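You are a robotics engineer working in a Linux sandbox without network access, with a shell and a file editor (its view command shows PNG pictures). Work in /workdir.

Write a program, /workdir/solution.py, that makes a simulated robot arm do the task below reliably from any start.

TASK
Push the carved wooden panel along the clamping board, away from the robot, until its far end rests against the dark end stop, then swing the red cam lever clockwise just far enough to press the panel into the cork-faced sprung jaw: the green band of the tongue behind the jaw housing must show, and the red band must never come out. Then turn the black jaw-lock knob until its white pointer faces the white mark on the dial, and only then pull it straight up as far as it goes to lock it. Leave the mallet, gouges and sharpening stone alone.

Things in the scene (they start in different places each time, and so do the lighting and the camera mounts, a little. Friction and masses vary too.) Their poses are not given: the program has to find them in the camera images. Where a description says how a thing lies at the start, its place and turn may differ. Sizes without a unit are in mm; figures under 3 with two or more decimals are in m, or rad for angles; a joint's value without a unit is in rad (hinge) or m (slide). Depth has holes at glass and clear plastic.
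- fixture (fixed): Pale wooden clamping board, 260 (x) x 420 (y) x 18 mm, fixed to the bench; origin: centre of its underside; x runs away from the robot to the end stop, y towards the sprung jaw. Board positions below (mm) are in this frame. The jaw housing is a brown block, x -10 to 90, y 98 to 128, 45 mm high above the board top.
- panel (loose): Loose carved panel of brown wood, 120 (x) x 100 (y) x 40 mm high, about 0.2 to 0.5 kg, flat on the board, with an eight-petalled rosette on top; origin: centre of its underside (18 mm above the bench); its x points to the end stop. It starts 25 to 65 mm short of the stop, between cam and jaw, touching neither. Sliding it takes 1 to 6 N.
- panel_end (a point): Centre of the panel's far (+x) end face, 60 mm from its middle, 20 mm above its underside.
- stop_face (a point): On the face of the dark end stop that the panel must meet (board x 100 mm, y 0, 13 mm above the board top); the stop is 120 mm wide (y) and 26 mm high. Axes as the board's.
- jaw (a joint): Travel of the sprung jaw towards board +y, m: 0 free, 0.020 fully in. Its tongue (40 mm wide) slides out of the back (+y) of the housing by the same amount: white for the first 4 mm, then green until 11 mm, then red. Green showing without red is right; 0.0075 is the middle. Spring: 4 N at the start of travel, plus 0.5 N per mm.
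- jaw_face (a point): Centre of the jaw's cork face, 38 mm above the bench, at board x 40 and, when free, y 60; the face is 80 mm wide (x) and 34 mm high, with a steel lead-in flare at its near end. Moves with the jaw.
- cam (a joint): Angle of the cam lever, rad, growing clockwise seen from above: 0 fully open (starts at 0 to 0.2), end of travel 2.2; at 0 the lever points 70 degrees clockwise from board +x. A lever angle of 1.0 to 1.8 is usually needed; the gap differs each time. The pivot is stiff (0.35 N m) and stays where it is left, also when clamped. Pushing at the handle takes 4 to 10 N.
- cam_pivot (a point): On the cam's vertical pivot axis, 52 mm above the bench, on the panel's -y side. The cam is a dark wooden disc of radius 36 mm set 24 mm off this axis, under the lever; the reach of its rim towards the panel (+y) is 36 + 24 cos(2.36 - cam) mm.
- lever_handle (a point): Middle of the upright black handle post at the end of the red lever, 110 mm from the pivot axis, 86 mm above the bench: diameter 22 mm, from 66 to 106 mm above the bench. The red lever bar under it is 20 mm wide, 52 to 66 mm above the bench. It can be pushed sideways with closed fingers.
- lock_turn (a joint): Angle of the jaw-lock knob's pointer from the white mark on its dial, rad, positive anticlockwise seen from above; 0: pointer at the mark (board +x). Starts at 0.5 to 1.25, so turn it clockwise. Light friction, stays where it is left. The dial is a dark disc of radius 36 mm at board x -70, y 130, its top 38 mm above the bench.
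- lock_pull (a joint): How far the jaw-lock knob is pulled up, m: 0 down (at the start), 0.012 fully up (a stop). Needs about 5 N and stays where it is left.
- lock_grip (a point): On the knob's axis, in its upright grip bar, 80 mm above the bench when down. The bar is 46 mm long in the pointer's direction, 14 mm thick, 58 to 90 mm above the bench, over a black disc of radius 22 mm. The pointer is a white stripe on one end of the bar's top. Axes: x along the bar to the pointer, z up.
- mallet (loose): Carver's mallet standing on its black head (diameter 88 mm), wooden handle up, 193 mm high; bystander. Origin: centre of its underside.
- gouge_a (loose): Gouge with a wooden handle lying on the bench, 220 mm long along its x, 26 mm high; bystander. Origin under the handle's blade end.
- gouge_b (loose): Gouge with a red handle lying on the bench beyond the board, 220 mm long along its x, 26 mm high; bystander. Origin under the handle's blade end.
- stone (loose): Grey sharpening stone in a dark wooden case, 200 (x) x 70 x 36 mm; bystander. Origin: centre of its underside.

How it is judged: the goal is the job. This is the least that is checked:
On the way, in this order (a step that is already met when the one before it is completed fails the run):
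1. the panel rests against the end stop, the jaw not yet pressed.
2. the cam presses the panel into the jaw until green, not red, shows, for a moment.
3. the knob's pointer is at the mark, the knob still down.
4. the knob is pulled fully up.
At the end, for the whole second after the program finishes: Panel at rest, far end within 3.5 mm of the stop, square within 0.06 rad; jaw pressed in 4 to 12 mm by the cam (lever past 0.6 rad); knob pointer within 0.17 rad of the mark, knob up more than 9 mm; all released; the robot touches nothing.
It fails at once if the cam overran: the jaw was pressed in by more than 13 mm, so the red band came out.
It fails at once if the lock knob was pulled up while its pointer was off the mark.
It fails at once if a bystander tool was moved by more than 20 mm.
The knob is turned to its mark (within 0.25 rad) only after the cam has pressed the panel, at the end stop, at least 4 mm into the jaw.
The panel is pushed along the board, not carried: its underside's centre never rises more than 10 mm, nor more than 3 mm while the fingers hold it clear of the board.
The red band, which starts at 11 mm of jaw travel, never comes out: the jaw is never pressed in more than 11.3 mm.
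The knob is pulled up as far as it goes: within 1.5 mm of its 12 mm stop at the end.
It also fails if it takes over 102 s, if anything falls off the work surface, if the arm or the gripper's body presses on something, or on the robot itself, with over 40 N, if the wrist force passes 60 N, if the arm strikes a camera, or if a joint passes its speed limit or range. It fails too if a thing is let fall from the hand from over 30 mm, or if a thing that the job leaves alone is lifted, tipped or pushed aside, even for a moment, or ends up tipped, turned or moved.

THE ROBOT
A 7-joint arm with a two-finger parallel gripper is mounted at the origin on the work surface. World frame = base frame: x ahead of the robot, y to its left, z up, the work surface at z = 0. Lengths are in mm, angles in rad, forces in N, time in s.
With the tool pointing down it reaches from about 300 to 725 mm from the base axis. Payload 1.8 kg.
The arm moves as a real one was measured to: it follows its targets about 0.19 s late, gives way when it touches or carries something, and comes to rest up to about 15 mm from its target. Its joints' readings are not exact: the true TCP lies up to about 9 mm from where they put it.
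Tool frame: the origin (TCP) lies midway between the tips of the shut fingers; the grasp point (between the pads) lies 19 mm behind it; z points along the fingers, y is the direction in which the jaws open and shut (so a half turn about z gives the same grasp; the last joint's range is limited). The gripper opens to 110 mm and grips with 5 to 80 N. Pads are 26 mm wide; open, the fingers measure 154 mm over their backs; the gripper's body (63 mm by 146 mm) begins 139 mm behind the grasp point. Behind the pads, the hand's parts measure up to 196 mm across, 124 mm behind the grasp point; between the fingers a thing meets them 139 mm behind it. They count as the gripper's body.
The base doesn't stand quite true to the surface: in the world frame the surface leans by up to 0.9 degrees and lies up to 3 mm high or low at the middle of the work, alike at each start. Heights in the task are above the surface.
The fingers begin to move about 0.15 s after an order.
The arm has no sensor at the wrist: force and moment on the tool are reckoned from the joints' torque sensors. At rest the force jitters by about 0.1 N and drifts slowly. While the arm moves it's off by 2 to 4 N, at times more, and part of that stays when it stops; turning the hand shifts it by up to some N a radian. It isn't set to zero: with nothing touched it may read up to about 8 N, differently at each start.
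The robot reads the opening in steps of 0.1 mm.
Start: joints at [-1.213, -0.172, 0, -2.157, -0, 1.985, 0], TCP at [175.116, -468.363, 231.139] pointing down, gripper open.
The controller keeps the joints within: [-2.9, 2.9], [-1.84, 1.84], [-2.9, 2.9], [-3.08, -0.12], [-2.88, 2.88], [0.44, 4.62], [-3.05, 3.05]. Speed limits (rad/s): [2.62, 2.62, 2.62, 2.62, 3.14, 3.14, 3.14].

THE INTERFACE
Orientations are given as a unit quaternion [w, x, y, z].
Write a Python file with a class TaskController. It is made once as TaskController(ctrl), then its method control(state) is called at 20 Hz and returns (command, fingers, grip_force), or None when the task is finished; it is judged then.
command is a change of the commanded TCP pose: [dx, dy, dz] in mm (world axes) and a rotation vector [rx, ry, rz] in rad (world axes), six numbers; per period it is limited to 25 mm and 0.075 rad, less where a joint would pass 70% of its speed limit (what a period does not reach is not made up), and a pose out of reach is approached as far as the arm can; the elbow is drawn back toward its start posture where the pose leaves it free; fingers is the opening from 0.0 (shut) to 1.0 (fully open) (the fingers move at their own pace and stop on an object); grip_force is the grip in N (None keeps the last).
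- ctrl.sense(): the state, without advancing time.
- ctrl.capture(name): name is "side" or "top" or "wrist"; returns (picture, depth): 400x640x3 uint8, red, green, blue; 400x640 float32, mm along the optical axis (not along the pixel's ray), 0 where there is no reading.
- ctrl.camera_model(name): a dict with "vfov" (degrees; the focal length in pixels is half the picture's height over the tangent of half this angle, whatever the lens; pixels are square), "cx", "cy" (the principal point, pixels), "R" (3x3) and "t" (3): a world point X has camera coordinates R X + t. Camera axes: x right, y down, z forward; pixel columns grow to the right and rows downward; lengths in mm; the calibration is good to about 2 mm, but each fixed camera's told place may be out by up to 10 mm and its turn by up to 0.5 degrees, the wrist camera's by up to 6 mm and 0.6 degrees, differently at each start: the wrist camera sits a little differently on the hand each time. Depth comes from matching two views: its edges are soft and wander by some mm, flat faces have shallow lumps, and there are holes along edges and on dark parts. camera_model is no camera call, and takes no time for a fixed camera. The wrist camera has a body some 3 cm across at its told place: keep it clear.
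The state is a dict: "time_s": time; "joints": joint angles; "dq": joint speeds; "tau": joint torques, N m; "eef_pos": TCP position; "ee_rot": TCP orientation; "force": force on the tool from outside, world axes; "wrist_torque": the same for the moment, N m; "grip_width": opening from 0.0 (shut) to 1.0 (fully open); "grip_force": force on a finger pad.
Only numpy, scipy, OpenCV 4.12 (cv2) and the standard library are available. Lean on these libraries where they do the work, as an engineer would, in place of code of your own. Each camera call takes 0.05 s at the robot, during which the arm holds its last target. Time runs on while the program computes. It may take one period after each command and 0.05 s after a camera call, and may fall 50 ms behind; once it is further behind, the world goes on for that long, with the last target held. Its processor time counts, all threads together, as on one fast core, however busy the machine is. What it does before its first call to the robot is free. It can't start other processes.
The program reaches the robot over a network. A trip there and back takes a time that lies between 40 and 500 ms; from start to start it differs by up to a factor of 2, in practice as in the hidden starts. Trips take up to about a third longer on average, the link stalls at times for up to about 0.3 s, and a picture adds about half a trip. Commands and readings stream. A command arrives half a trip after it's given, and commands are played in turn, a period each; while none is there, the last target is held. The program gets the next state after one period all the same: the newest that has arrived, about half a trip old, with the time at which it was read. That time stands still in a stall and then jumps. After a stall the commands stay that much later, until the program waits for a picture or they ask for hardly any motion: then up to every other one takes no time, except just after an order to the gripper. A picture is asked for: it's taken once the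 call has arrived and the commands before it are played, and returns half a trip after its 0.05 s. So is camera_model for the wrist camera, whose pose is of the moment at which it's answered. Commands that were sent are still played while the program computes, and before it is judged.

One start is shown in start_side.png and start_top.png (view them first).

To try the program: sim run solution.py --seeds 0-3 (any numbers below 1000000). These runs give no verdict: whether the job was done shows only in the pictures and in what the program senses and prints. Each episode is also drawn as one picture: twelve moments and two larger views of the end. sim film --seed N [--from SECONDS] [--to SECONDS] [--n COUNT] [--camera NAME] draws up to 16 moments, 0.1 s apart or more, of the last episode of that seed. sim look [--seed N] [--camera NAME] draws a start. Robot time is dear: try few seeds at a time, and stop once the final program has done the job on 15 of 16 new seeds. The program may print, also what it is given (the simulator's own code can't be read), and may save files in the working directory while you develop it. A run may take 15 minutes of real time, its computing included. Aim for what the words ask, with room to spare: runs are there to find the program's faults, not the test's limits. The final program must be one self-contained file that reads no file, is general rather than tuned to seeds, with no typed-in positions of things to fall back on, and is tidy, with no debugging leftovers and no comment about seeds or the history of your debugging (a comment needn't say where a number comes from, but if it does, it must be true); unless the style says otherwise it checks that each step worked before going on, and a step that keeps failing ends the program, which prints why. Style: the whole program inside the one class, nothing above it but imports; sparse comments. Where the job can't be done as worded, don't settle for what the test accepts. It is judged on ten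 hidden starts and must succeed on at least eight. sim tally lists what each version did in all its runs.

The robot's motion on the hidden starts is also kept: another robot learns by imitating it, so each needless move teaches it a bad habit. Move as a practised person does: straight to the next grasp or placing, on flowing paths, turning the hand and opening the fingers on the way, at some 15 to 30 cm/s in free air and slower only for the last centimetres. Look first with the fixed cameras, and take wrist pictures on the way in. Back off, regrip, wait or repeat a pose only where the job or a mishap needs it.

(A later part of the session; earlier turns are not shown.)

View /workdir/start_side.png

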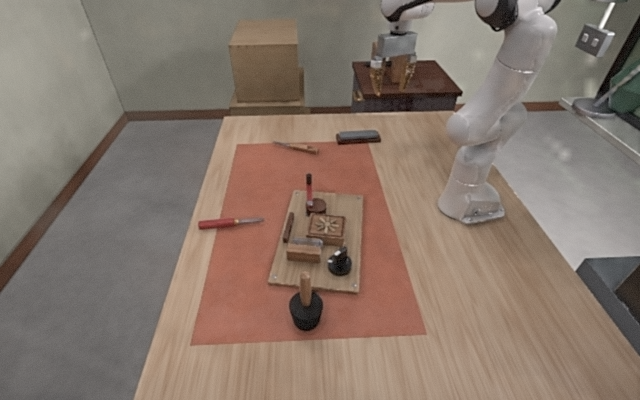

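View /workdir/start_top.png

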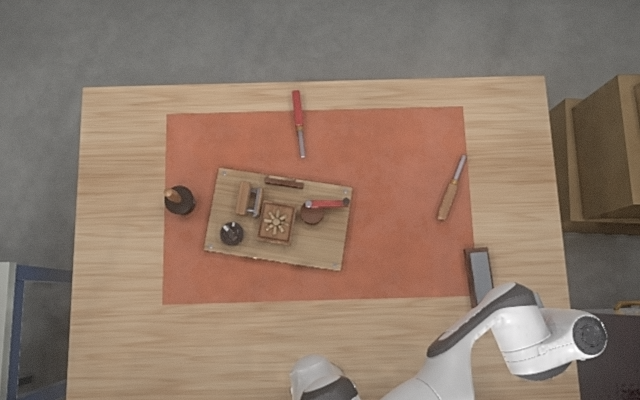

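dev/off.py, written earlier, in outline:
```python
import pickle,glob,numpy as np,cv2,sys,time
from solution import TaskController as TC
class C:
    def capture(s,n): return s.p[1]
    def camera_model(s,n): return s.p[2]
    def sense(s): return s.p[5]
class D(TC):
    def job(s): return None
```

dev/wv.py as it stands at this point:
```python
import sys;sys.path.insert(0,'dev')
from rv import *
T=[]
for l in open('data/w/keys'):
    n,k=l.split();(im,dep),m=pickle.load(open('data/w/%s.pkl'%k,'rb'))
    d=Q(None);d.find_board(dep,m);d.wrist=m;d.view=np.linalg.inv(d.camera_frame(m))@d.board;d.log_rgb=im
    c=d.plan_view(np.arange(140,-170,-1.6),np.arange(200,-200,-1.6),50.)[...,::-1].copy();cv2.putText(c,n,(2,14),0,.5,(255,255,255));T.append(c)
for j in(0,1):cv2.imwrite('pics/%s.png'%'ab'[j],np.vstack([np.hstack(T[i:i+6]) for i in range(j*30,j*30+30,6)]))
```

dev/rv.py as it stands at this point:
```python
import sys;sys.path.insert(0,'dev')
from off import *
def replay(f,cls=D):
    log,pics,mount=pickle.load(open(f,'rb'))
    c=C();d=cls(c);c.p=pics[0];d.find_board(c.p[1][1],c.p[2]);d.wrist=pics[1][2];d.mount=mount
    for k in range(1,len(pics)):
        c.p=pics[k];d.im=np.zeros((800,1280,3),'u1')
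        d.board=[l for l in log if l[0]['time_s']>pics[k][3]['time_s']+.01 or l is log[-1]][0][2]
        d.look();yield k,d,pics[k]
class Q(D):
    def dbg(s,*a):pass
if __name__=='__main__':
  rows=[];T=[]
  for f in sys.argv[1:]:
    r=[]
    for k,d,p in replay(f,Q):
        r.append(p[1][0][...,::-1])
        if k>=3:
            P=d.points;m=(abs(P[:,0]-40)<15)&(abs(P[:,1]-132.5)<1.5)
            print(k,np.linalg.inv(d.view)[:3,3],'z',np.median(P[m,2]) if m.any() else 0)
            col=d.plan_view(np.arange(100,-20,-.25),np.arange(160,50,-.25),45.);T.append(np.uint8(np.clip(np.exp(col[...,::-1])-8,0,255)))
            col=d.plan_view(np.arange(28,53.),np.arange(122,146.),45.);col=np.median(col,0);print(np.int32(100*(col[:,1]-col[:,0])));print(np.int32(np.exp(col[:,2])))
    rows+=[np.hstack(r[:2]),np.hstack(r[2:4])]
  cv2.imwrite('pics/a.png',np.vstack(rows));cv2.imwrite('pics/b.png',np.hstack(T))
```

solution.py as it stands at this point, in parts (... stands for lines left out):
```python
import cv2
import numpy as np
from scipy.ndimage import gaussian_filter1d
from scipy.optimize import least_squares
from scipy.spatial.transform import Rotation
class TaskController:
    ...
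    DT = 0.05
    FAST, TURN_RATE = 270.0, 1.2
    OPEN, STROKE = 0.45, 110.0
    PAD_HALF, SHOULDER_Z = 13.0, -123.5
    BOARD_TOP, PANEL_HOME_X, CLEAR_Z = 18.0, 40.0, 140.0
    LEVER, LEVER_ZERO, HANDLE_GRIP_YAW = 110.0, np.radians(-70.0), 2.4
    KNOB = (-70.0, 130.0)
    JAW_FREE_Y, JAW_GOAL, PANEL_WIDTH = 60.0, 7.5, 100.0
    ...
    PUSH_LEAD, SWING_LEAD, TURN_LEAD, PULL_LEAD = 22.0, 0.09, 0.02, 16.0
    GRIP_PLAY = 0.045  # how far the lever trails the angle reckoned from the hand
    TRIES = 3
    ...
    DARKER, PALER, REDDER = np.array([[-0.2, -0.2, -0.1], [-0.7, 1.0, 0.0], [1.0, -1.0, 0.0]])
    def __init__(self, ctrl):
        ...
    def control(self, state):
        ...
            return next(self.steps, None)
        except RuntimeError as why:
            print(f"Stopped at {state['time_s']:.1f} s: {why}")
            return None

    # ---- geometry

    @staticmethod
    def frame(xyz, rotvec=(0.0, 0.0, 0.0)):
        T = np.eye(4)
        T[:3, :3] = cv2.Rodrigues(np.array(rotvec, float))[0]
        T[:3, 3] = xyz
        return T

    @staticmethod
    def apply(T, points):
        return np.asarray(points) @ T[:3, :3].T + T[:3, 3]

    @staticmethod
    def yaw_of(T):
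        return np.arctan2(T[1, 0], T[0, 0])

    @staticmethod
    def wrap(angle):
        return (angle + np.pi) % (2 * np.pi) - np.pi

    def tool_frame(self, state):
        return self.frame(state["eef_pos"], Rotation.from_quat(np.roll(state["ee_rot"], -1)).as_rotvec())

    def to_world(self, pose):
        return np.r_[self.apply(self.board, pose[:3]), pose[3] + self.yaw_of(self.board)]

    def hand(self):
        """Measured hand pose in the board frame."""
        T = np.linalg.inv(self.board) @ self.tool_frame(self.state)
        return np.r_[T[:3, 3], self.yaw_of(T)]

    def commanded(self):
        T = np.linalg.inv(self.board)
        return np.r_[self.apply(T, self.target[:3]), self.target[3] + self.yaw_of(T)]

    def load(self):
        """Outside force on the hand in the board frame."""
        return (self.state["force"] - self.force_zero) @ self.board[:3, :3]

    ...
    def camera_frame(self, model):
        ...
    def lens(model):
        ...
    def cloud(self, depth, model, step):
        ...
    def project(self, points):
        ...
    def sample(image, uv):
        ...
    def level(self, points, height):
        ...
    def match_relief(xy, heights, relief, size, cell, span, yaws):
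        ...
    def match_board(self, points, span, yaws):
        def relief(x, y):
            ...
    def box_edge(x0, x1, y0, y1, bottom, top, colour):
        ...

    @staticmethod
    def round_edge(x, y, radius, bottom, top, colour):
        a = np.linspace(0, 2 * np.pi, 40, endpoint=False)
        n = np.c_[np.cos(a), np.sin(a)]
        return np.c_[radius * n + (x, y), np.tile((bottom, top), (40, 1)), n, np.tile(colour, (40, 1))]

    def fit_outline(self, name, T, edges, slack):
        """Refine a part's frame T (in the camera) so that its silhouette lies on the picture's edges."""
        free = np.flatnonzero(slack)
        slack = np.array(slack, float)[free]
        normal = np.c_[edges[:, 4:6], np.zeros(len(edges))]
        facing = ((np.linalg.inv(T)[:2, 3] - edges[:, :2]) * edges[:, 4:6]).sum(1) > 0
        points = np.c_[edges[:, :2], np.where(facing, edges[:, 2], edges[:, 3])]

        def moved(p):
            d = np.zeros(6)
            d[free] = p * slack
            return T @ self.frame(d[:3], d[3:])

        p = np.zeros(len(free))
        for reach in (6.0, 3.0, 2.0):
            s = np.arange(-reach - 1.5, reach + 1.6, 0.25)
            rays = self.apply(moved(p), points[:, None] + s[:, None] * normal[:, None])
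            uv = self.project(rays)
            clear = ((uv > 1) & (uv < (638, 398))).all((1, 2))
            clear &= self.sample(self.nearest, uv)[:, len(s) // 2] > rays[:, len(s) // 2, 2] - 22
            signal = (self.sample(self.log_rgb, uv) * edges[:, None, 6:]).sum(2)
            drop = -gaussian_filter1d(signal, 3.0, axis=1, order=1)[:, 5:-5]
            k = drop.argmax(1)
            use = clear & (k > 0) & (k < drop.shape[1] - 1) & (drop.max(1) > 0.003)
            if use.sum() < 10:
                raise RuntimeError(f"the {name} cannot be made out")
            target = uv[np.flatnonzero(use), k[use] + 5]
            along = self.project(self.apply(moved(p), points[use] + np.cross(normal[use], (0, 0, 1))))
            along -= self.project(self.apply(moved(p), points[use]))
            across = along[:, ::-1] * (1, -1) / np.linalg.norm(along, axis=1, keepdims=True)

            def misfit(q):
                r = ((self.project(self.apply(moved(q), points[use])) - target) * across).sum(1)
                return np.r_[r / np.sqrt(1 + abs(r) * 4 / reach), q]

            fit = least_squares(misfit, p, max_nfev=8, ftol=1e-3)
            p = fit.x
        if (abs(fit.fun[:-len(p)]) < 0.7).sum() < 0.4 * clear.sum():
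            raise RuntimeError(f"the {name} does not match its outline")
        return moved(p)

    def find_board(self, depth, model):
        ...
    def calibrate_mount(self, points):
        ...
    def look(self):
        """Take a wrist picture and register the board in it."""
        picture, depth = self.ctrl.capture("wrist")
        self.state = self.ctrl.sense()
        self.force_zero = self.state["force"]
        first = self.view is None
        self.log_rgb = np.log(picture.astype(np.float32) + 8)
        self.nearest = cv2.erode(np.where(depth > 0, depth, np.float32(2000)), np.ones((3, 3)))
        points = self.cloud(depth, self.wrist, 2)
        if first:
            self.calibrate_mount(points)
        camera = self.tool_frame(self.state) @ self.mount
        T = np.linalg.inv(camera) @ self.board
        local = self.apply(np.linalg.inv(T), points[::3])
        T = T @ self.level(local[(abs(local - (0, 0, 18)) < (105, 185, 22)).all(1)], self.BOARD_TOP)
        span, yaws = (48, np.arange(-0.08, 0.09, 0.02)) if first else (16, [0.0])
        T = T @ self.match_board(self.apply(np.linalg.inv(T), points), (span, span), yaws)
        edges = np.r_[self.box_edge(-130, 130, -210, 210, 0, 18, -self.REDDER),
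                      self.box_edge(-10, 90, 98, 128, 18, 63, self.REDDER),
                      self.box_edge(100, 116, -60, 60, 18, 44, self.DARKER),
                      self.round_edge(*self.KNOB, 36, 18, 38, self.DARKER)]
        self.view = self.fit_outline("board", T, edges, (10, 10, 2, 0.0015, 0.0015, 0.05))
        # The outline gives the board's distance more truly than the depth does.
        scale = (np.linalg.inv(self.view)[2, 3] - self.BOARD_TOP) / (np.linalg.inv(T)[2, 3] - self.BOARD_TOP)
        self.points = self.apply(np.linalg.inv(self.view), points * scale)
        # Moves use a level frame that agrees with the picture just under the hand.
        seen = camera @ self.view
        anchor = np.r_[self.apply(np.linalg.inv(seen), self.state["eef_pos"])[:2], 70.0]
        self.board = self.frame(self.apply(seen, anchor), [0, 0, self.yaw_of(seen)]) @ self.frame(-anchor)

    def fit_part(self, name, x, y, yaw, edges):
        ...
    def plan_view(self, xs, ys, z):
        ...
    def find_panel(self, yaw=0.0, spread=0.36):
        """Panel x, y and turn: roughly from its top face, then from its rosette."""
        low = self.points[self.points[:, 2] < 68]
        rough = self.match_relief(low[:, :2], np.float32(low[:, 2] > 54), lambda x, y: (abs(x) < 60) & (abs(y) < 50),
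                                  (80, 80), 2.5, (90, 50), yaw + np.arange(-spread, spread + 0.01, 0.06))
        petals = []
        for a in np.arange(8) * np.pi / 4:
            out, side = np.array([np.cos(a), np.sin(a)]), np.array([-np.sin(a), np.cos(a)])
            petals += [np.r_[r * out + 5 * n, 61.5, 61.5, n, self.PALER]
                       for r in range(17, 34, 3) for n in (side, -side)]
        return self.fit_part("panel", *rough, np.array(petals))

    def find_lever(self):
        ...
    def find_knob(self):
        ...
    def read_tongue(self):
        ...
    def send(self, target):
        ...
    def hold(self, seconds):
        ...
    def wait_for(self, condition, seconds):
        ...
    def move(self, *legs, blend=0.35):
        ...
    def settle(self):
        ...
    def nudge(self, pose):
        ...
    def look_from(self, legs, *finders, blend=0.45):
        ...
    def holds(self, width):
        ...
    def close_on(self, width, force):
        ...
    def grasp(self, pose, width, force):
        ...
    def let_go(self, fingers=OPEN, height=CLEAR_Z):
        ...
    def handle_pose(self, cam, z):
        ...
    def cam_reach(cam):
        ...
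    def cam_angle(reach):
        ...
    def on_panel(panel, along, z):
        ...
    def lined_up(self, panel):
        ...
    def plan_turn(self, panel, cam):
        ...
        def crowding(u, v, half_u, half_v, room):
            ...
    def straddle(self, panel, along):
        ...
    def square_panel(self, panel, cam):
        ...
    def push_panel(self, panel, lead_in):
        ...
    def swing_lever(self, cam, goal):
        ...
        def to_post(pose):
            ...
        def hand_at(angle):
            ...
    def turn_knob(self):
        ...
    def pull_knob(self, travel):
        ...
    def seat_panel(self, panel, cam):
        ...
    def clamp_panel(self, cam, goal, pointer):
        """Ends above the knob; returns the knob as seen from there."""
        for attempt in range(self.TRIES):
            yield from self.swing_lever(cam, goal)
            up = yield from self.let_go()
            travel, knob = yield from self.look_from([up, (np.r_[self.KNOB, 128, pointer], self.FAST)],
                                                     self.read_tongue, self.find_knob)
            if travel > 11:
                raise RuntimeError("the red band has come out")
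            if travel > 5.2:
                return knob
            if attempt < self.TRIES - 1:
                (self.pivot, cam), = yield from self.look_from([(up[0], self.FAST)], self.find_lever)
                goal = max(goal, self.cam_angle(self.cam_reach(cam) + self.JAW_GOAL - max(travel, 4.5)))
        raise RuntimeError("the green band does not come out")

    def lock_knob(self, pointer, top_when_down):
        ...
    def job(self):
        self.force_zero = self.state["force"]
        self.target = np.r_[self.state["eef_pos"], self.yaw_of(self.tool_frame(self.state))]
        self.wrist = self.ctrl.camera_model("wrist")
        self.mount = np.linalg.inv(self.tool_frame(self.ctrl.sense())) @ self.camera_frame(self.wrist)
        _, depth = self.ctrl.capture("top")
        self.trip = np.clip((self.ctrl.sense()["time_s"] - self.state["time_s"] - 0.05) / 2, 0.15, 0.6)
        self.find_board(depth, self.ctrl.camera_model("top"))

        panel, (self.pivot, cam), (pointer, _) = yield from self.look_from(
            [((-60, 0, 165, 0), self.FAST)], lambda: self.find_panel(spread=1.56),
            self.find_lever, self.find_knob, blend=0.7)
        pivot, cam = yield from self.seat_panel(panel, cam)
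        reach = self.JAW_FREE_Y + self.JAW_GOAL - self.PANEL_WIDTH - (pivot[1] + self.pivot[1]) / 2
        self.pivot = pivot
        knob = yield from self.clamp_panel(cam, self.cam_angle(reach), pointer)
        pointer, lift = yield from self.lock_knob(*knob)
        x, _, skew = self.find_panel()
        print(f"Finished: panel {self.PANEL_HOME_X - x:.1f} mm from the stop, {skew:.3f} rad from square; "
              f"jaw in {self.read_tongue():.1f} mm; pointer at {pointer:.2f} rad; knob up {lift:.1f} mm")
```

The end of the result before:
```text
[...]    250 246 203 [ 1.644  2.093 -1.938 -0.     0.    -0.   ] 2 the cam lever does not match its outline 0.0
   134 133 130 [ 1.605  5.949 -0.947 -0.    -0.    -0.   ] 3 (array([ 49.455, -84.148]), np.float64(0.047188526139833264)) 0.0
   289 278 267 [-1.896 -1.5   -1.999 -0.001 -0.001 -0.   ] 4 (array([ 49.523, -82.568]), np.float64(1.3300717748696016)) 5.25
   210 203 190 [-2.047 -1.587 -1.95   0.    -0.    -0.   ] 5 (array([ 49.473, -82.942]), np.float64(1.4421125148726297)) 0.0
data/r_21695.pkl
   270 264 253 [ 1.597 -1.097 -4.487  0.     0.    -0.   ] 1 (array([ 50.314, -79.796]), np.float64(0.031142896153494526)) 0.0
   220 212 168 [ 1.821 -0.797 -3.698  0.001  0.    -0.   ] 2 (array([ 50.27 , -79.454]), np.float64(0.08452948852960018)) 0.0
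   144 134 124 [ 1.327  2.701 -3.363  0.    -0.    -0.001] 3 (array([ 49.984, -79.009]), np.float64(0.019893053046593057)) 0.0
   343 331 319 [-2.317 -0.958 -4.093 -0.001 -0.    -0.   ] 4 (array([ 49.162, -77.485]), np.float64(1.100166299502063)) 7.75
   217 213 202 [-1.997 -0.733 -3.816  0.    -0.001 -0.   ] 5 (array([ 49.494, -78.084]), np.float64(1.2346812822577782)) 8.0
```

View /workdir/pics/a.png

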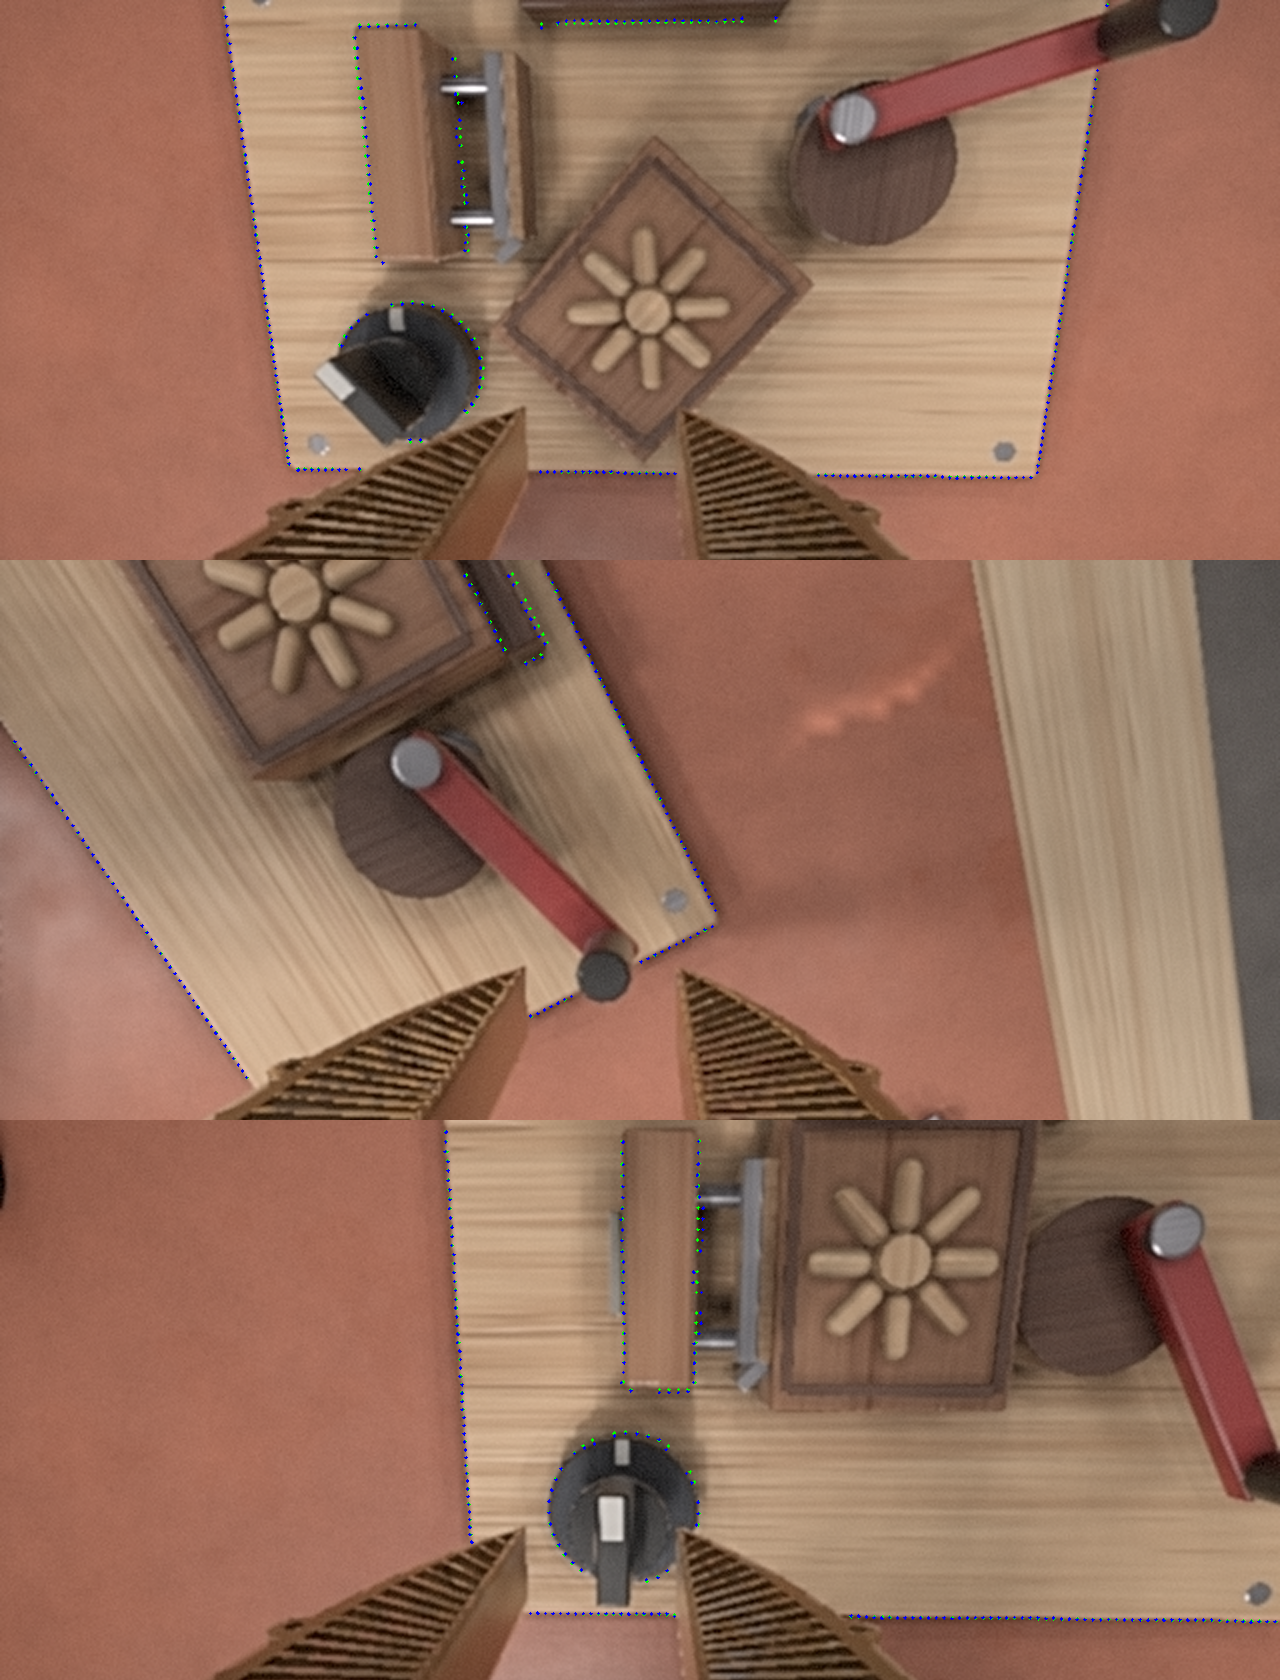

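```bash
cd /workdir; python3 - <<'E'
s=open('solution.py').read()
def rep(a,b):
    global s
    assert a in s,a
    s=s.replace(a,b)
i=s.index("    @staticmethod\n    def match_relief");j=s.index("    @staticmethod\n    def box_edge")
s=s[:i]+'''    @staticmethod
    def match_slab(xy, raised, size, cell, span, yaws):
        """The x, y (within span of zero) and yaw of the rectangle that best covers the raised points."""
        half, shift = int(np.hypot(*size) / 2 / cell) + 1, (np.array(span) / cell).astype(int)
        shape = tuple(2 * (half + shift) + 1)
        ij = np.rint(xy / cell).astype(int) + half + shift
        ok = (ij >= 0).all(1) & (ij < shape).all(1)
        index, cells = np.ravel_multi_index(ij[ok].T, shape), shape[0] * shape[1]
        votes = np.bincount(index, 2.0 * raised[ok] - 1, cells) / np.maximum(np.bincount(index, minlength=cells), 1)
        X, Y = np.mgrid[-half:half + 1, -half:half + 1] * cell
        found = []
        for a in yaws:
            x, y = X * np.cos(a) + Y * np.sin(a), Y * np.cos(a) - X * np.sin(a)
            slab = np.float32((abs(x) < size[0] / 2) & (abs(y) < size[1] / 2))
            score = cv2.matchTemplate(np.float32(votes.reshape(shape)), slab, cv2.TM_CCORR)
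            _, best, _, (j, i) = cv2.minMaxLoc(score)
            found.append((best, (i - shift[0]) * cell, (j - shift[1]) * cell, a))
        return max(found)[1:]

    def match_board(self, points, span, yaws):
        points = points[abs(points[:, 2] - 25) < 50]
        raised = np.clip(points[:, 2] / self.BOARD_TOP, 0, 1)
        x, y, yaw = self.match_slab(points[:, :2], raised, (260, 420), 4.0, span, yaws)
        return self.frame([x, y, 0], [0, 0, yaw])

'''+s[j:]
i=s.index("        rough = ");j=s.index("        petals = []")
s=s[:i]+'''        yaws = yaw + np.arange(-spread, spread + 0.01, 0.06)
        rough = self.match_slab(low[:, :2], low[:, 2] > 54, (120, 100), 2.5, (90, 50), yaws)
'''+s[j:]
rep("def fit_outline(self, name, T, edges, slack):","def fit_outline(self, name, T, edges, slack, reaches=(6.0, 3.0, 2.0)):")
rep("for reach in (6.0, 3.0, 2.0):","for reach in reaches:")
rep("(10, 10, 2, 0.0015, 0.0015, 0.05))","(10, 10, 3, 0.0015, 0.0015, 0.05), (12.0, 6.0, 3.0, 2.0))")
rep("        reach = self.JAW_FREE_Y + self.JAW_GOAL - self.PANEL_WIDTH - (pivot[1] + self.pivot[1]) / 2\n","""        # The first picture shows more of the board, so the second may only trim the pivot's place.
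        pivot_y = self.pivot[1] + np.clip((pivot[1] - self.pivot[1]) / 2, -0.5, 0.5)
        reach = self.JAW_FREE_Y + self.JAW_GOAL - self.PANEL_WIDTH - pivot_y
""")
rep("travel > 5.2","travel > 5.6")
open('solution.py','w').write(s)
E
sed -i "s/d.board=\[l for l in log if.*/d.board=[l for l in log if l[0]['time_s']<pics[k][3]['time_s']-.7][-1][2] if k>1 else d.board/" dev/rv.py
cat > dev/all.py <<'E'
import sys;sys.path.insert(0,'dev')
from off import *
src=open('solution.py').read().replace("        if (abs(fit.fun[:-len(p)])","        self.dbg(name, fit.fun, clear.sum(), p * slack)\n        if (abs(fit.fun[:-len(p)])")
g={};exec(src,g)
class E(g['TaskController']):
    def dbg(s,name,f,n,p):
        if name!='cam lever':print(' %s %.2f %s'%(name,(abs(f)<.7).sum()/n,p[[0,1,-1]].round(2)),end='')
from rv import replay
for f in sys.argv[1:]:
    print(f)
    for k,d,p in replay(f,E):
        try: 
            print('',d.find_panel(spread=1.56) if np.linalg.inv(d.view)[2,3]>370 or np.linalg.inv(d.view)[2,3]<310 else d.find_panel(),end='')
            print('  ',k,d.find_lever()[0] if np.linalg.inv(d.view)[1,3]<50 else d.read_tongue())
        except RuntimeError as e:print('  ',k,e)
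E
python3 dev/all.py data/r_*; python3 dev/wv.py
```

View /workdir/pics/b.png

View /workdir/pics/a.png

```text
data/r_1088.pkl
 board 0.85 [3.41 0.35 0.  ] panel 1.03 [-1.22  0.93 -0.01] [-21.22    3.431  -0.014]   1 [ 50.144 -82.956]
 board 1.01 [3.01 3.97 0.01] panel 1.00 [ 1.27 -0.5   0.  ] [38.775  7.003  0.004]   2 [ 49.872 -82.756]
 board 0.85 [-2.38 -0.51 -0.  ] panel 1.05 [-2.02 -7.5   0.1 ] [39.599 17.798 -0.015]   3 6.75
 board 0.86 [ 2.39 -1.76 -0.  ] panel 1.02 [ 1.19 -1.71 -0.06] [38.794 18.366 -0.004]   4 7.25
 board 0.85 [ 2.18 -0.22  0.  ] panel 1.01 [-0.48 -2.19  0.05] [39.388 17.843 -0.007]   5 7.0
data/r_14983.pkl
 board 0.87 [ 4.46 -1.69  0.01] panel 1.02 [ 0.06 -0.32  0.  ] [ 2.565 -0.324  0.002]   1 [ 49.736 -82.259]
 board 0.96 [2.53 3.92 0.01] panel 0.96 [-0.21 -0.51  0.  ] [39.788 -0.512  0.004]   2 [ 49.637 -82.264]
 board 0.91 [-2.18  0.5  -0.  ] panel 0.98 [ 0.59 -0.76  0.06] [40.542 16.709 -0.003]   3 6.5
 board 0.97 [ 1.33 -0.16 -0.  ] panel 0.96 [ 0.46 -0.59 -0.  ] [40.456 16.912 -0.001]   4 7.0
data/r_15071.pkl
 board 0.88 [ 0.87 -0.91 -0.01] panel 0.88 [ 1.05  0.41 -0.01] [-38.916   7.179  -0.67 ]   1 [ 50.37 -84.26]
 board 0.83 [0.14 1.24 0.  ] panel 0.56 [ 1.02  0.07 -0.  ] [-39.15    6.931  -0.664]   2 [ 50.025 -84.594]
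 board 0.97 [ 0.69 -0.16  0.01] panel 0.91 [-0.37  0.02  0.01] [39.629 -2.478  0.009]   3 [ 49.564 -84.397]
 board 0.89 [-2.2  -0.52 -0.  ] panel 1.01 [-2.5  -2.72  0.06] [39.844 17.432 -0.004]   4 7.0
 board 0.93 [ 2.63 -1.19 -0.  ] panel 1.01 [-0.47 -1.85  0.06] [39.418 18.177  0.003]   5 7.25
data/r_1715.pkl
 board 0.85 [ 0.55 -2.28 -0.  ] panel 1.03 [ 0.22 -0.67  0.04] [-12.317   1.816  -0.023]   1 [ 50.6   -79.718]
 board 0.93 [0.37 2.53 0.  ] panel 0.93 [ 2.4  -1.75 -0.  ] [39.902  3.254 -0.002]   2 [ 49.591 -80.269]
 board 0.90 [-1.39  0.05 -0.  ] panel 0.98 [ 0.62 -2.74  0.06] [40.454 17.229  0.002]   3 7.0
 board 0.93 [ 3.8  -0.86 -0.  ] panel 0.95 [ 0.69 -2.46  0.06] [40.539 17.506  0.001]   4 7.0
data/r_18386.pkl
 board 0.90 [ 1.58  0.23 -0.  ] panel 0.97 [-0.32 -0.09 -0.02] [-37.592 -17.817   1.001]   1 [ 49.754 -80.165]
 board 0.80 [-1.42 -3.43  0.01] panel 0.83 [-0.49 -0.47 -0.02] [-37.354 -18.167   1.001]   2 0.0
 board 0.88 [0.18 0.33 0.01] panel 0.89 [-0.11 -0.84 -0.02] [34.892 -0.838 -0.019]   3 [ 50.185 -80.233]
 board 0.93 [ 3.01  0.59 -0.  ] panel 0.92 [-0.46 -1.31 -0.  ] [39.535 -1.311 -0.005]   4 [ 50.172 -80.235]
 board 0.89 [-1.44  0.75 -0.01] panel 0.94 [ 0.09 -2.92  0.06] [39.914 12.078  0.002]   5 0.0
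 board 0.91 [ 1.25  1.11 -0.01] panel 0.92 [-0.84 -4.57 -0.06] [39.44  12.892  0.002]   6 [ 50.074 -79.847]
 board 0.89 [-0.36 -1.69  0.01] panel 0.97 [-2.49 -3.08  0.06] [39.83  17.07   0.003]   7 7.25
 board 0.88 [ 1.77 -0.63 -0.01] panel 0.97 [-0.35 -2.6  -0.06] [39.807 17.383  0.001]   8 8.0
 board 0.86 [ 3.25 -0.8   0.  ] panel 0.97 [-0.74 -2.41 -0.06] [39.41  17.549  0.001]   9 8.0
data/r_21695.pkl
 board 0.94 [ 1.76 -0.28 -0.01] panel 1.03 [0.98 1.73 0.03] [-46.133   3.945  -0.214]   1 [ 50.313 -79.788]
 board 0.79 [ 2.1  -0.08  0.  ] panel 0.86 [ 1.61 -0.63 -0.04] [-46.031   4.093  -0.217]   2 [ 50.368 -79.404]
 board 0.86 [-1.7   3.31  0.  ] panel 0.98 [-0.34 -0.38 -0.01] [39.66   2.117 -0.013]   3 [ 50.027 -78.99 ]
 board 0.92 [-1.3  -0.43 -0.  ] panel 1.01 [-2.81 -2.11  0.06] [39.566 18.062 -0.001]   4 7.75
 board 0.93 [ 1.52 -2.9  -0.  ] panel 1.01 [-0.41 -1.49 -0.06] [39.684 18.488 -0.004]   5 8.0
data/r_21932.pkl
 board 0.88 [ 2.69 -1.23 -0.  ] panel 0.96 [-0.47  0.8   0.  ] [-35.927 -12.485   1.021]   1 [ 49.874 -85.823]
 board 0.81 [1.42 0.96 0.01] panel 0.90 [1.68 1.94 0.  ] [-35.773 -12.551   1.024]   2 the cam lever is not in view
 board 0.94 [-0.69  3.42  0.  ] panel 0.98 [-0.5   1.49  0.  ] [39.501  1.494  0.005]   3 [ 49.96  -85.884]
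 board 0.92 [-0.12 -1.84 -0.  ] panel 1.00 [-0.19 -1.56  0.06] [39.717 18.458 -0.003]   4 8.0
 board 0.90 [ 5.02 -1.62 -0.01] panel 1.02 [-0.93 -0.98  0.06] [39.01  19.077  0.002]   5 8.0
data/r_22419.pkl
 board 0.90 [ 0.07 -0.67  0.01] panel 1.02 [-1.25 -0.89  0.01] [-16.246  -0.895   0.013]   1 [ 50.167 -82.146]
 board 1.00 [0.02 1.06 0.01] panel 1.05 [ 0.05 -2.04 -0.  ] [40.051 -2.044 -0.004]   2 [ 49.881 -82.278]
 board 1.01 [ 1.46  2.46 -0.01] panel 1.03 [ 0.03 -2.09 -0.  ] [40.033 -2.086 -0.004]   3 [ 49.875 -82.357]
 board 0.89 [-1.62 -1.37  0.01] panel 0.96 [-2.48 -0.09 -0.06] [40.032 17.267  0.001]   4 7.0
 board 0.89 [ 1.63 -3.2  -0.  ] panel 0.97 [-2.6  -3.19  0.06] [39.712 16.975 -0.001]   5 7.0
data/r_22648.pkl
 board 0.91 [1.78 1.82 0.  ] panel 1.03 [ 0.4  -0.   -0.01] [-32.204   2.235  -0.729]   1 [ 49.999 -83.922]
 board 0.81 [-0.62  2.18  0.  ] panel 0.79 [ 0.21 -0.44 -0.  ] [-32.63    2.031  -0.724]   2 the cam lever does not match its outline
 board 0.97 [-0.45 -1.24  0.01] panel 0.93 [2.02 0.24 0.  ] [39.515 -7.263  0.002]   3 [ 49.47  -84.161]
 board 0.93 [ 0.61  0.51 -0.01] panel 0.89 [ 0.22 -2.27  0.06] [40.081 15.224  0.001]   4 5.25
 board 0.90 [ 1.74 -0.91 -0.  ] panel 0.92 [ 0.05 -2.1  -0.06] [40.172 15.41   0.003]   5 0.0
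data/r_27478.pkl
 board 0.88 [ 2.19 -1.81  0.01] panel 0.97 [ 1.19 -0.97 -0.03] [-46.211  -9.161   1.234]   1 [ 50.411 -84.228]
 board 0.72 [-0.13  6.99  0.01] panel 0.81 [ 1.42  1.27 -0.02] [-45.771   4.24    1.244]   2 0.0
 board 0.90 [-0.68  2.85  0.  ] panel 0.72 [ 2.03 -0.65 -0.01] [39.533  1.854 -0.011]   3 [ 49.664 -84.285]
 board 0.92 [-1.22 -0.62 -0.01] panel 0.97 [-2.43 -1.21  0.05] [40.004 18.935 -0.01 ]   4 8.0
 board 0.91 [ 2.16 -3.67 -0.  ] panel 0.97 [-1.01 -0.61  0.06] [38.96  19.454 -0.004]   5 8.0
data/r_45890.pkl
 board 0.88 [ 1.27 -0.53  0.  ] panel 0.85 [ 0.16 -1.39  0.06] [7.573 1.107 0.   ]   1 [ 50.275 -83.08 ]
 board 0.92 [-2.25 -1.24  0.02] panel 0.98 [ 2.19 -1.81  0.01] [39.694  3.194  0.005]   2 [ 49.533 -82.754]
 board 0.88 [ 0.59 -1.2  -0.01] panel 0.98 [-1.81 -2.02  0.05] [40.572 15.588 -0.008]   3 5.75
 board 0.89 [ 0.78 -0.35 -0.  ] panel 0.97 [ 0.27 -1.6  -0.07] [40.367 15.918 -0.007]   4 6.25
data/r_47374.pkl
 board 0.87 [ 1.76  0.23 -0.  ] panel 0.91 [1.06 0.19 0.02] [-21.489  -7.119   0.197]   1 [ 50.128 -80.889]
 board 0.97 [3.03 1.21 0.  ] panel 0.94 [-0.47  0.26  0.  ] [39.526 -7.24   0.002]   2 [ 49.726 -80.662]
 board 0.89 [-1.53 -0.4  -0.  ] panel 0.95 [ 0.3  -4.89  0.06] [40.007 17.598 -0.004]   3 7.75
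 board 0.84 [ 2.04 -4.22 -0.  ] panel 0.93 [-0.57 -1.86 -0.06] [39.544 18.112 -0.004]   4 8.0
data/r_797.pkl
 board 0.87 [ 2.8  -0.32  0.01] panel 0.88 [-1.18  0.11  0.  ] [-3.682  0.115  0.   ]   1 [ 49.642 -82.775]
 board 0.92 [1.07 3.52 0.01] panel 0.71 [ 0.56  1.54 -0.01] [40.563  1.541 -0.006]   2 [ 50.037 -82.464]
 board 0.89 [-0.09 -0.51 -0.  ] panel 1.00 [-1.84 -3.92  0.12] [40.207 18.826 -0.005]   3 7.5
 board 0.93 [ 4.64 -0.29 -0.  ] panel 1.02 [ 0.1  -0.87  0.06] [40.051 19.128 -0.003]   4 7.75
```

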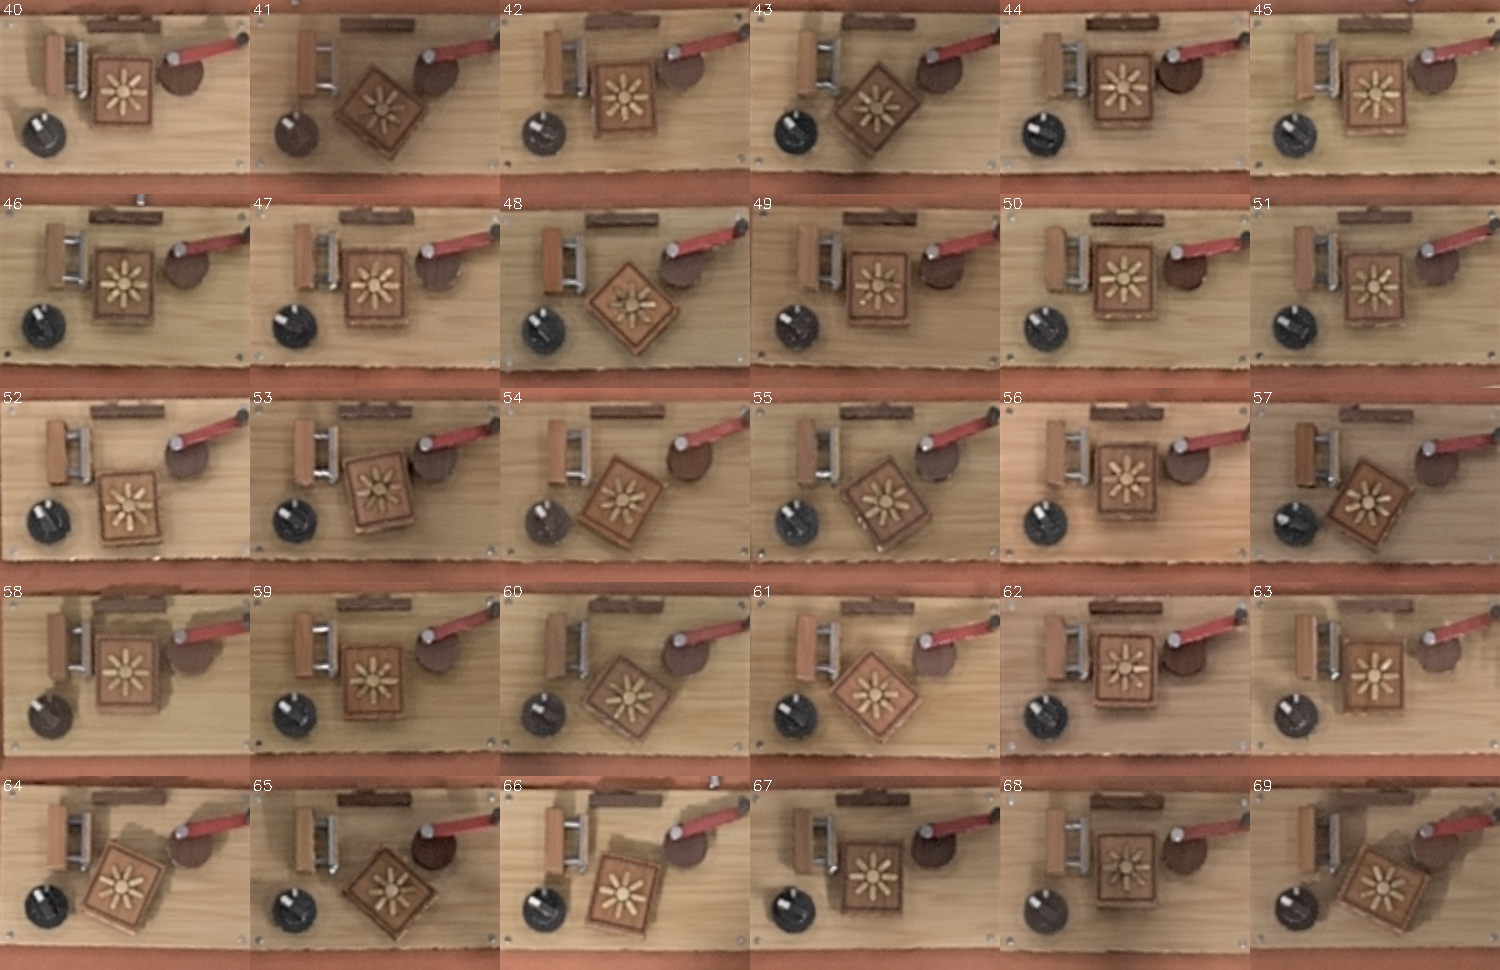

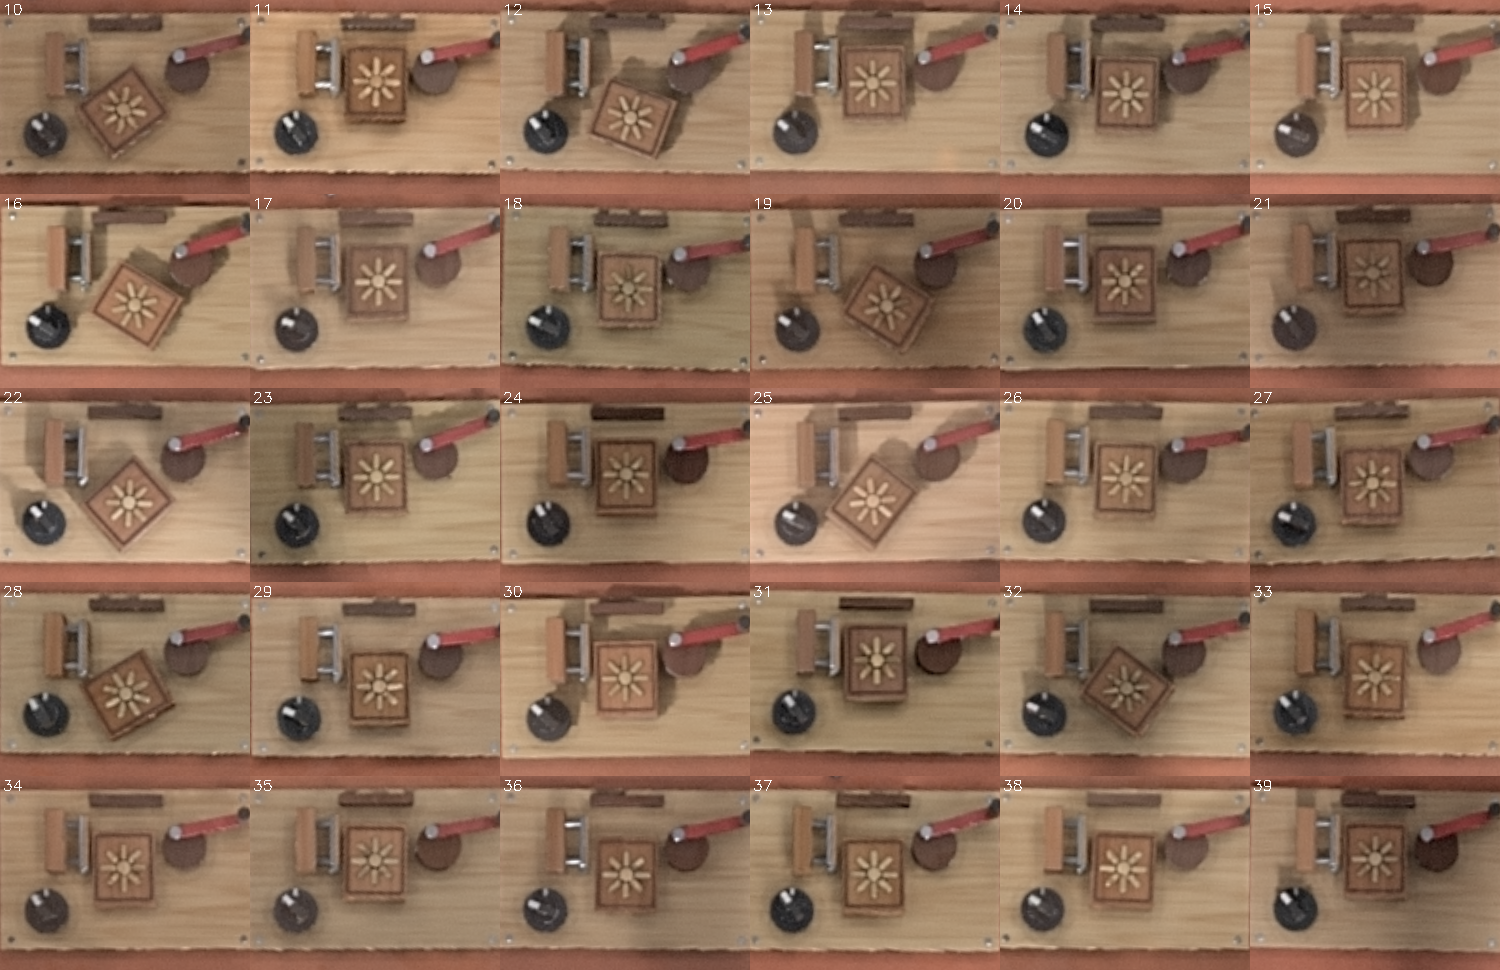

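```bash
cd /workdir; python3 - <<'E'
s=open('solution.py').read()
def rep(a,b):
    global s
    assert a in s,a
    s=s.replace(a,b)
i=s.index("        span, yaws = (48");j=s.index("        edges = np.r_[self.box_edge(-130")
s=s[:i]+'''        if first:
            T = T @ self.match_board(self.apply(np.linalg.inv(T), points), (48, 48), np.arange(-0.08, 0.09, 0.02))
'''+s[j:]
rep("< 0.7).sum() < 0.4 *","< 0.85).sum() < 0.4 *")
open('solution.py','w').write(s)
E
sed -i 's/d.mount=mount/d.mount=mount;d.view=None/' dev/rv.py; python3 dev/all.py data/r_* | cut -c1-130
```

```text
data/r_1088.pkl
 board 0.85 [3.41 0.35 0.  ] panel 1.03 [-1.22  0.93 -0.01] [-21.22    3.431  -0.014]   1 [ 50.144 -82.956]
 board 1.00 [-0.99 -0.02  0.01] panel 0.98 [ 1.29 -0.53  0.  ] [38.794  6.973  0.004]   2 [ 49.858 -82.767]
 board 0.84 [ 5.63  3.49 -0.  ] panel 1.02 [-2.   -7.58  0.11] [39.612 17.715 -0.013]   3 6.75
 board 0.86 [ 2.39 -1.76 -0.  ] panel 1.02 [ 1.19 -1.71 -0.06] [38.794 18.366 -0.004]   4 7.25
 board 0.85 [ 2.18 -0.22  0.  ] panel 1.01 [-0.48 -2.19  0.05] [39.388 17.843 -0.007]   5 7.0
data/r_14983.pkl
 board 0.87 [ 4.46 -1.69  0.01] panel 1.02 [ 0.06 -0.32  0.  ] [ 2.565 -0.324  0.002]   1 [ 49.736 -82.259]
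 board 0.96 [-1.44 -0.03  0.01] panel 0.96 [-0.22 -0.56  0.  ] [39.778 -0.558  0.004]   2 [ 49.647 -82.294]
 board 0.91 [ 5.82  0.5  -0.  ] panel 0.98 [ 0.58 -0.74  0.06] [40.536 16.724 -0.003]   3 6.5
 board 0.97 [ 1.33 -0.16 -0.  ] panel 0.96 [ 0.46 -0.59 -0.  ] [40.456 16.912 -0.001]   4 7.0
data/r_15071.pkl
 board 0.88 [ 0.87 -0.91 -0.01] panel 0.88 [ 1.05  0.41 -0.01] [-38.916   7.179  -0.67 ]   1 [ 50.37 -84.26]
 board 0.83 [4.14 1.25 0.  ] panel 0.57 [ 0.99  0.08 -0.  ] [-39.174   6.957  -0.664]   2 [ 50.027 -84.608]
 board 0.97 [-3.31 -4.14  0.01] panel 0.91 [-0.38  0.02  0.01] [39.625 -2.484  0.009]   3 [ 49.566 -84.402]
 board 0.88 [ 5.81  3.47 -0.  ] panel 1.01 [-2.53 -2.71  0.06] [39.81  17.444 -0.004]   4 7.0
 board 0.93 [ 2.63 -1.19 -0.  ] panel 1.01 [-0.47 -1.85  0.06] [39.418 18.177  0.003]   5 7.25
data/r_1715.pkl
 board 0.85 [ 0.55 -2.28 -0.  ] panel 1.03 [ 0.22 -0.67  0.04] [-12.317   1.816  -0.023]   1 [ 50.6   -79.718]
 board 0.93 [0.37 2.53 0.  ] panel 0.93 [ 2.4  -1.75 -0.  ] [39.902  3.254 -0.002]   2 [ 49.591 -80.269]
 board 0.90 [ 6.6   0.04 -0.  ] panel 0.98 [ 0.65 -2.73  0.06] [40.482 17.232  0.002]   3 7.0
 board 0.93 [-0.2  -0.86 -0.  ] panel 0.95 [ 0.69 -2.45  0.06] [40.539 17.517  0.001]   4 7.0
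data/r_18386.pkl
 board 0.90 [ 1.58  0.23 -0.  ] panel 0.97 [-0.32 -0.09 -0.02] [-37.592 -17.817   1.001]   1 [ 49.754 -80.165]
 board 0.80 [-1.42  4.58  0.01] panel 0.80 [-0.49 -0.53 -0.02] [-37.308 -18.196   1.002]   2 0.0
 board 0.88 [0.18 0.33 0.01] panel 0.89 [-0.11 -0.84 -0.02] [34.892 -0.838 -0.019]   3 [ 50.185 -80.233]
 board 0.93 [ 3.  -3.4 -0. ] panel 0.90 [-0.45 -1.3  -0.01] [39.554 -1.299 -0.005]   4 [ 50.194 -80.238]
 board 0.87 [ 6.56  0.76 -0.01] panel 0.94 [ 0.09 -2.93  0.06] [39.919 12.065  0.002]   5 0.0
 board 0.90 [ 1.24 -2.86 -0.01] panel 0.93 [-0.83 -4.63 -0.06] [39.449 12.832  0.002]   6 [ 50.111 -79.877]
 board 0.89 [3.64 2.33 0.01] panel 0.97 [-2.48 -3.08  0.06] [39.836 17.07   0.002]   7 7.25
 board 0.88 [ 1.77 -0.63 -0.01] panel 0.97 [-0.35 -2.6  -0.06] [39.807 17.383  0.001]   8 8.0
 board 0.86 [ 3.25 -0.8   0.  ] panel 0.97 [-0.74 -2.41 -0.06] [39.41  17.549  0.001]   9 8.0
data/r_21695.pkl
 board 0.94 [ 1.76 -0.28 -0.01] panel 1.03 [0.98 1.73 0.03] [-46.133   3.945  -0.214]   1 [ 50.313 -79.788]
 board 0.79 [2.08 3.93 0.  ] panel 0.86 [-0.75 -1.12  0.02] [-45.997   4.094  -0.218]   2 [ 50.38 -79.41]
 board 0.86 [-1.68 -4.7   0.  ] panel 1.02 [-0.33 -0.4  -0.01] [39.671  2.103 -0.013]   3 [ 50.023 -78.964]
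 board 0.92 [ 6.7  -0.43 -0.  ] panel 1.01 [-2.82 -2.1   0.06] [39.557 18.071 -0.001]   4 7.75
 board 0.92 [ 1.53  1.09 -0.  ] panel 1.01 [-0.42 -1.47 -0.06] [39.673 18.503 -0.004]   5 8.0
data/r_21932.pkl
 board 0.88 [ 2.69 -1.23 -0.  ] panel 0.96 [-0.47  0.8   0.  ] [-35.927 -12.485   1.021]   1 [ 49.874 -85.823]
 board 0.81 [1.43 4.95 0.01] panel 0.90 [1.69 1.96 0.  ] [-35.784 -12.538   1.024]   2 the cam lever is not in view
 board 0.94 [-0.68 -4.56  0.  ] panel 0.98 [-0.51  1.48  0.  ] [39.489  1.479  0.005]   3 [ 49.956 -85.898]
 board 0.92 [ 7.89  2.14 -0.  ] panel 1.00 [-0.22 -1.55  0.06] [39.689 18.465 -0.003]   4 8.0
 board 0.90 [ 1.03 -1.62 -0.01] panel 1.02 [-0.94 -0.97  0.06] [39.005 19.09   0.002]   5 8.0
data/r_22419.pkl
 board 0.90 [ 0.07 -0.67  0.01] panel 1.02 [-1.25 -0.89  0.01] [-16.246  -0.895   0.013]   1 [ 50.167 -82.146]
 board 1.00 [0.02 1.06 0.01] panel 1.05 [ 0.05 -2.04 -0.  ] [40.051 -2.044 -0.004]   2 [ 49.881 -82.278]
 board 1.01 [ 1.49 -1.52 -0.01] panel 1.03 [ 0.01  0.38 -0.  ] [40.012 -2.122 -0.004]   3 [ 49.871 -82.376]
 board 0.89 [ 6.39 -1.33  0.01] panel 0.96 [-2.49 -0.13 -0.06] [40.023 17.218  0.002]   4 7.0
 board 0.90 [ 1.64  0.81 -0.  ] panel 0.97 [-0.47 -3.01 -0.06] [39.711 16.965 -0.001]   5 7.0
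data/r_22648.pkl
 board 0.91 [1.78 1.82 0.  ] panel 1.03 [ 0.4  -0.   -0.01] [-32.204   2.235  -0.729]   1 [ 49.999 -83.922]
 board 0.81 [3.37 2.16 0.  ] panel 0.79 [ 0.19 -0.41 -0.  ] [-32.633   2.068  -0.724]   2 the cam lever does not match its outline
 board 0.97 [-0.44 -5.22  0.01] panel 0.93 [2.01 0.21 0.  ] [39.505 -7.293  0.002]   3 [ 49.461 -84.162]
 board 0.93 [ 4.61  4.5  -0.01] panel 0.89 [ 0.22 -2.29  0.06] [40.087 15.205  0.   ]   4 5.25
 board 0.90 [ 1.74 -0.91 -0.  ] panel 0.92 [ 0.05 -2.1  -0.06] [40.172 15.41   0.003]   5 0.0
data/r_27478.pkl
 board 0.88 [ 2.19 -1.81  0.01] panel 0.97 [ 1.19 -0.97 -0.03] [-46.211  -9.161   1.234]   1 [ 50.411 -84.228]
 board 0.86 [-0.21  4.85  0.01] panel 0.79 [ 0.15  0.84 -0.02] [-45.75   -9.6     1.245]   2 the cam lever is not in view
 board 0.90 [-0.68 -5.13  0.  ] panel 0.70 [ 2.05 -0.68 -0.01] [39.546  1.824 -0.012]   3 [ 49.665 -84.308]
 board 0.92 [ 6.77  3.39 -0.01] panel 0.97 [-2.43 -1.21  0.05] [40.001 18.938 -0.01 ]   4 8.0
 board 0.91 [ 2.19  0.32 -0.  ] panel 0.97 [-1.03 -0.56  0.06] [38.934 19.503 -0.004]   5 8.0
data/r_45890.pkl
 board 0.88 [ 1.27 -0.53  0.  ] panel 0.85 [ 0.16 -1.39  0.06] [7.573 1.107 0.   ]   1 [ 50.275 -83.08 ]
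 board 0.92 [-2.22 -5.21  0.02] panel 0.98 [ 2.17 -1.85  0.01] [39.668  3.146  0.005]   2 [ 49.527 -82.77 ]
 board 0.88 [ 8.59  6.8  -0.01] panel 0.98 [-1.81 -2.02  0.05] [40.571 15.592 -0.008]   3 5.75
 board 0.89 [ 0.78 -0.35 -0.  ] panel 0.97 [ 0.27 -1.6  -0.07] [40.367 15.918 -0.007]   4 6.25
data/r_47374.pkl
 board 0.87 [ 1.76  0.23 -0.  ] panel 0.91 [1.06 0.19 0.02] [-21.489  -7.119   0.197]   1 [ 50.128 -80.889]
 board 0.97 [-0.95  1.2   0.  ] panel 0.96 [2.   0.26 0.  ] [39.495 -7.241  0.003]   2 [ 49.689 -80.666]
 board 0.89 [ 6.47 -0.39 -0.  ] panel 0.95 [-2.2  -5.04  0.06] [39.999 17.596 -0.004]   3 7.75
 board 0.84 [ 2.07 -0.28 -0.  ] panel 0.93 [-0.61 -1.74 -0.06] [39.499 18.226 -0.004]   4 8.0
data/r_797.pkl
 board 0.87 [ 2.8  -0.32  0.01] panel 0.88 [-1.18  0.11  0.  ] [-3.682  0.115  0.   ]   1 [ 49.642 -82.775]
 board 0.92 [-2.93 -0.48  0.01] panel 0.71 [ 0.56  1.53 -0.01] [40.564  1.534 -0.006]   2 [ 50.041 -82.465]
 board 0.89 [ 7.89 -0.5  -0.  ] panel 1.00 [-1.82 -3.94  0.12] [40.222 18.806 -0.005]   3 7.5
 board 0.93 [ 0.65 -0.3  -0.  ] panel 1.02 [ 0.08 -0.84  0.06] [40.033 19.154 -0.002]   4 7.75
```

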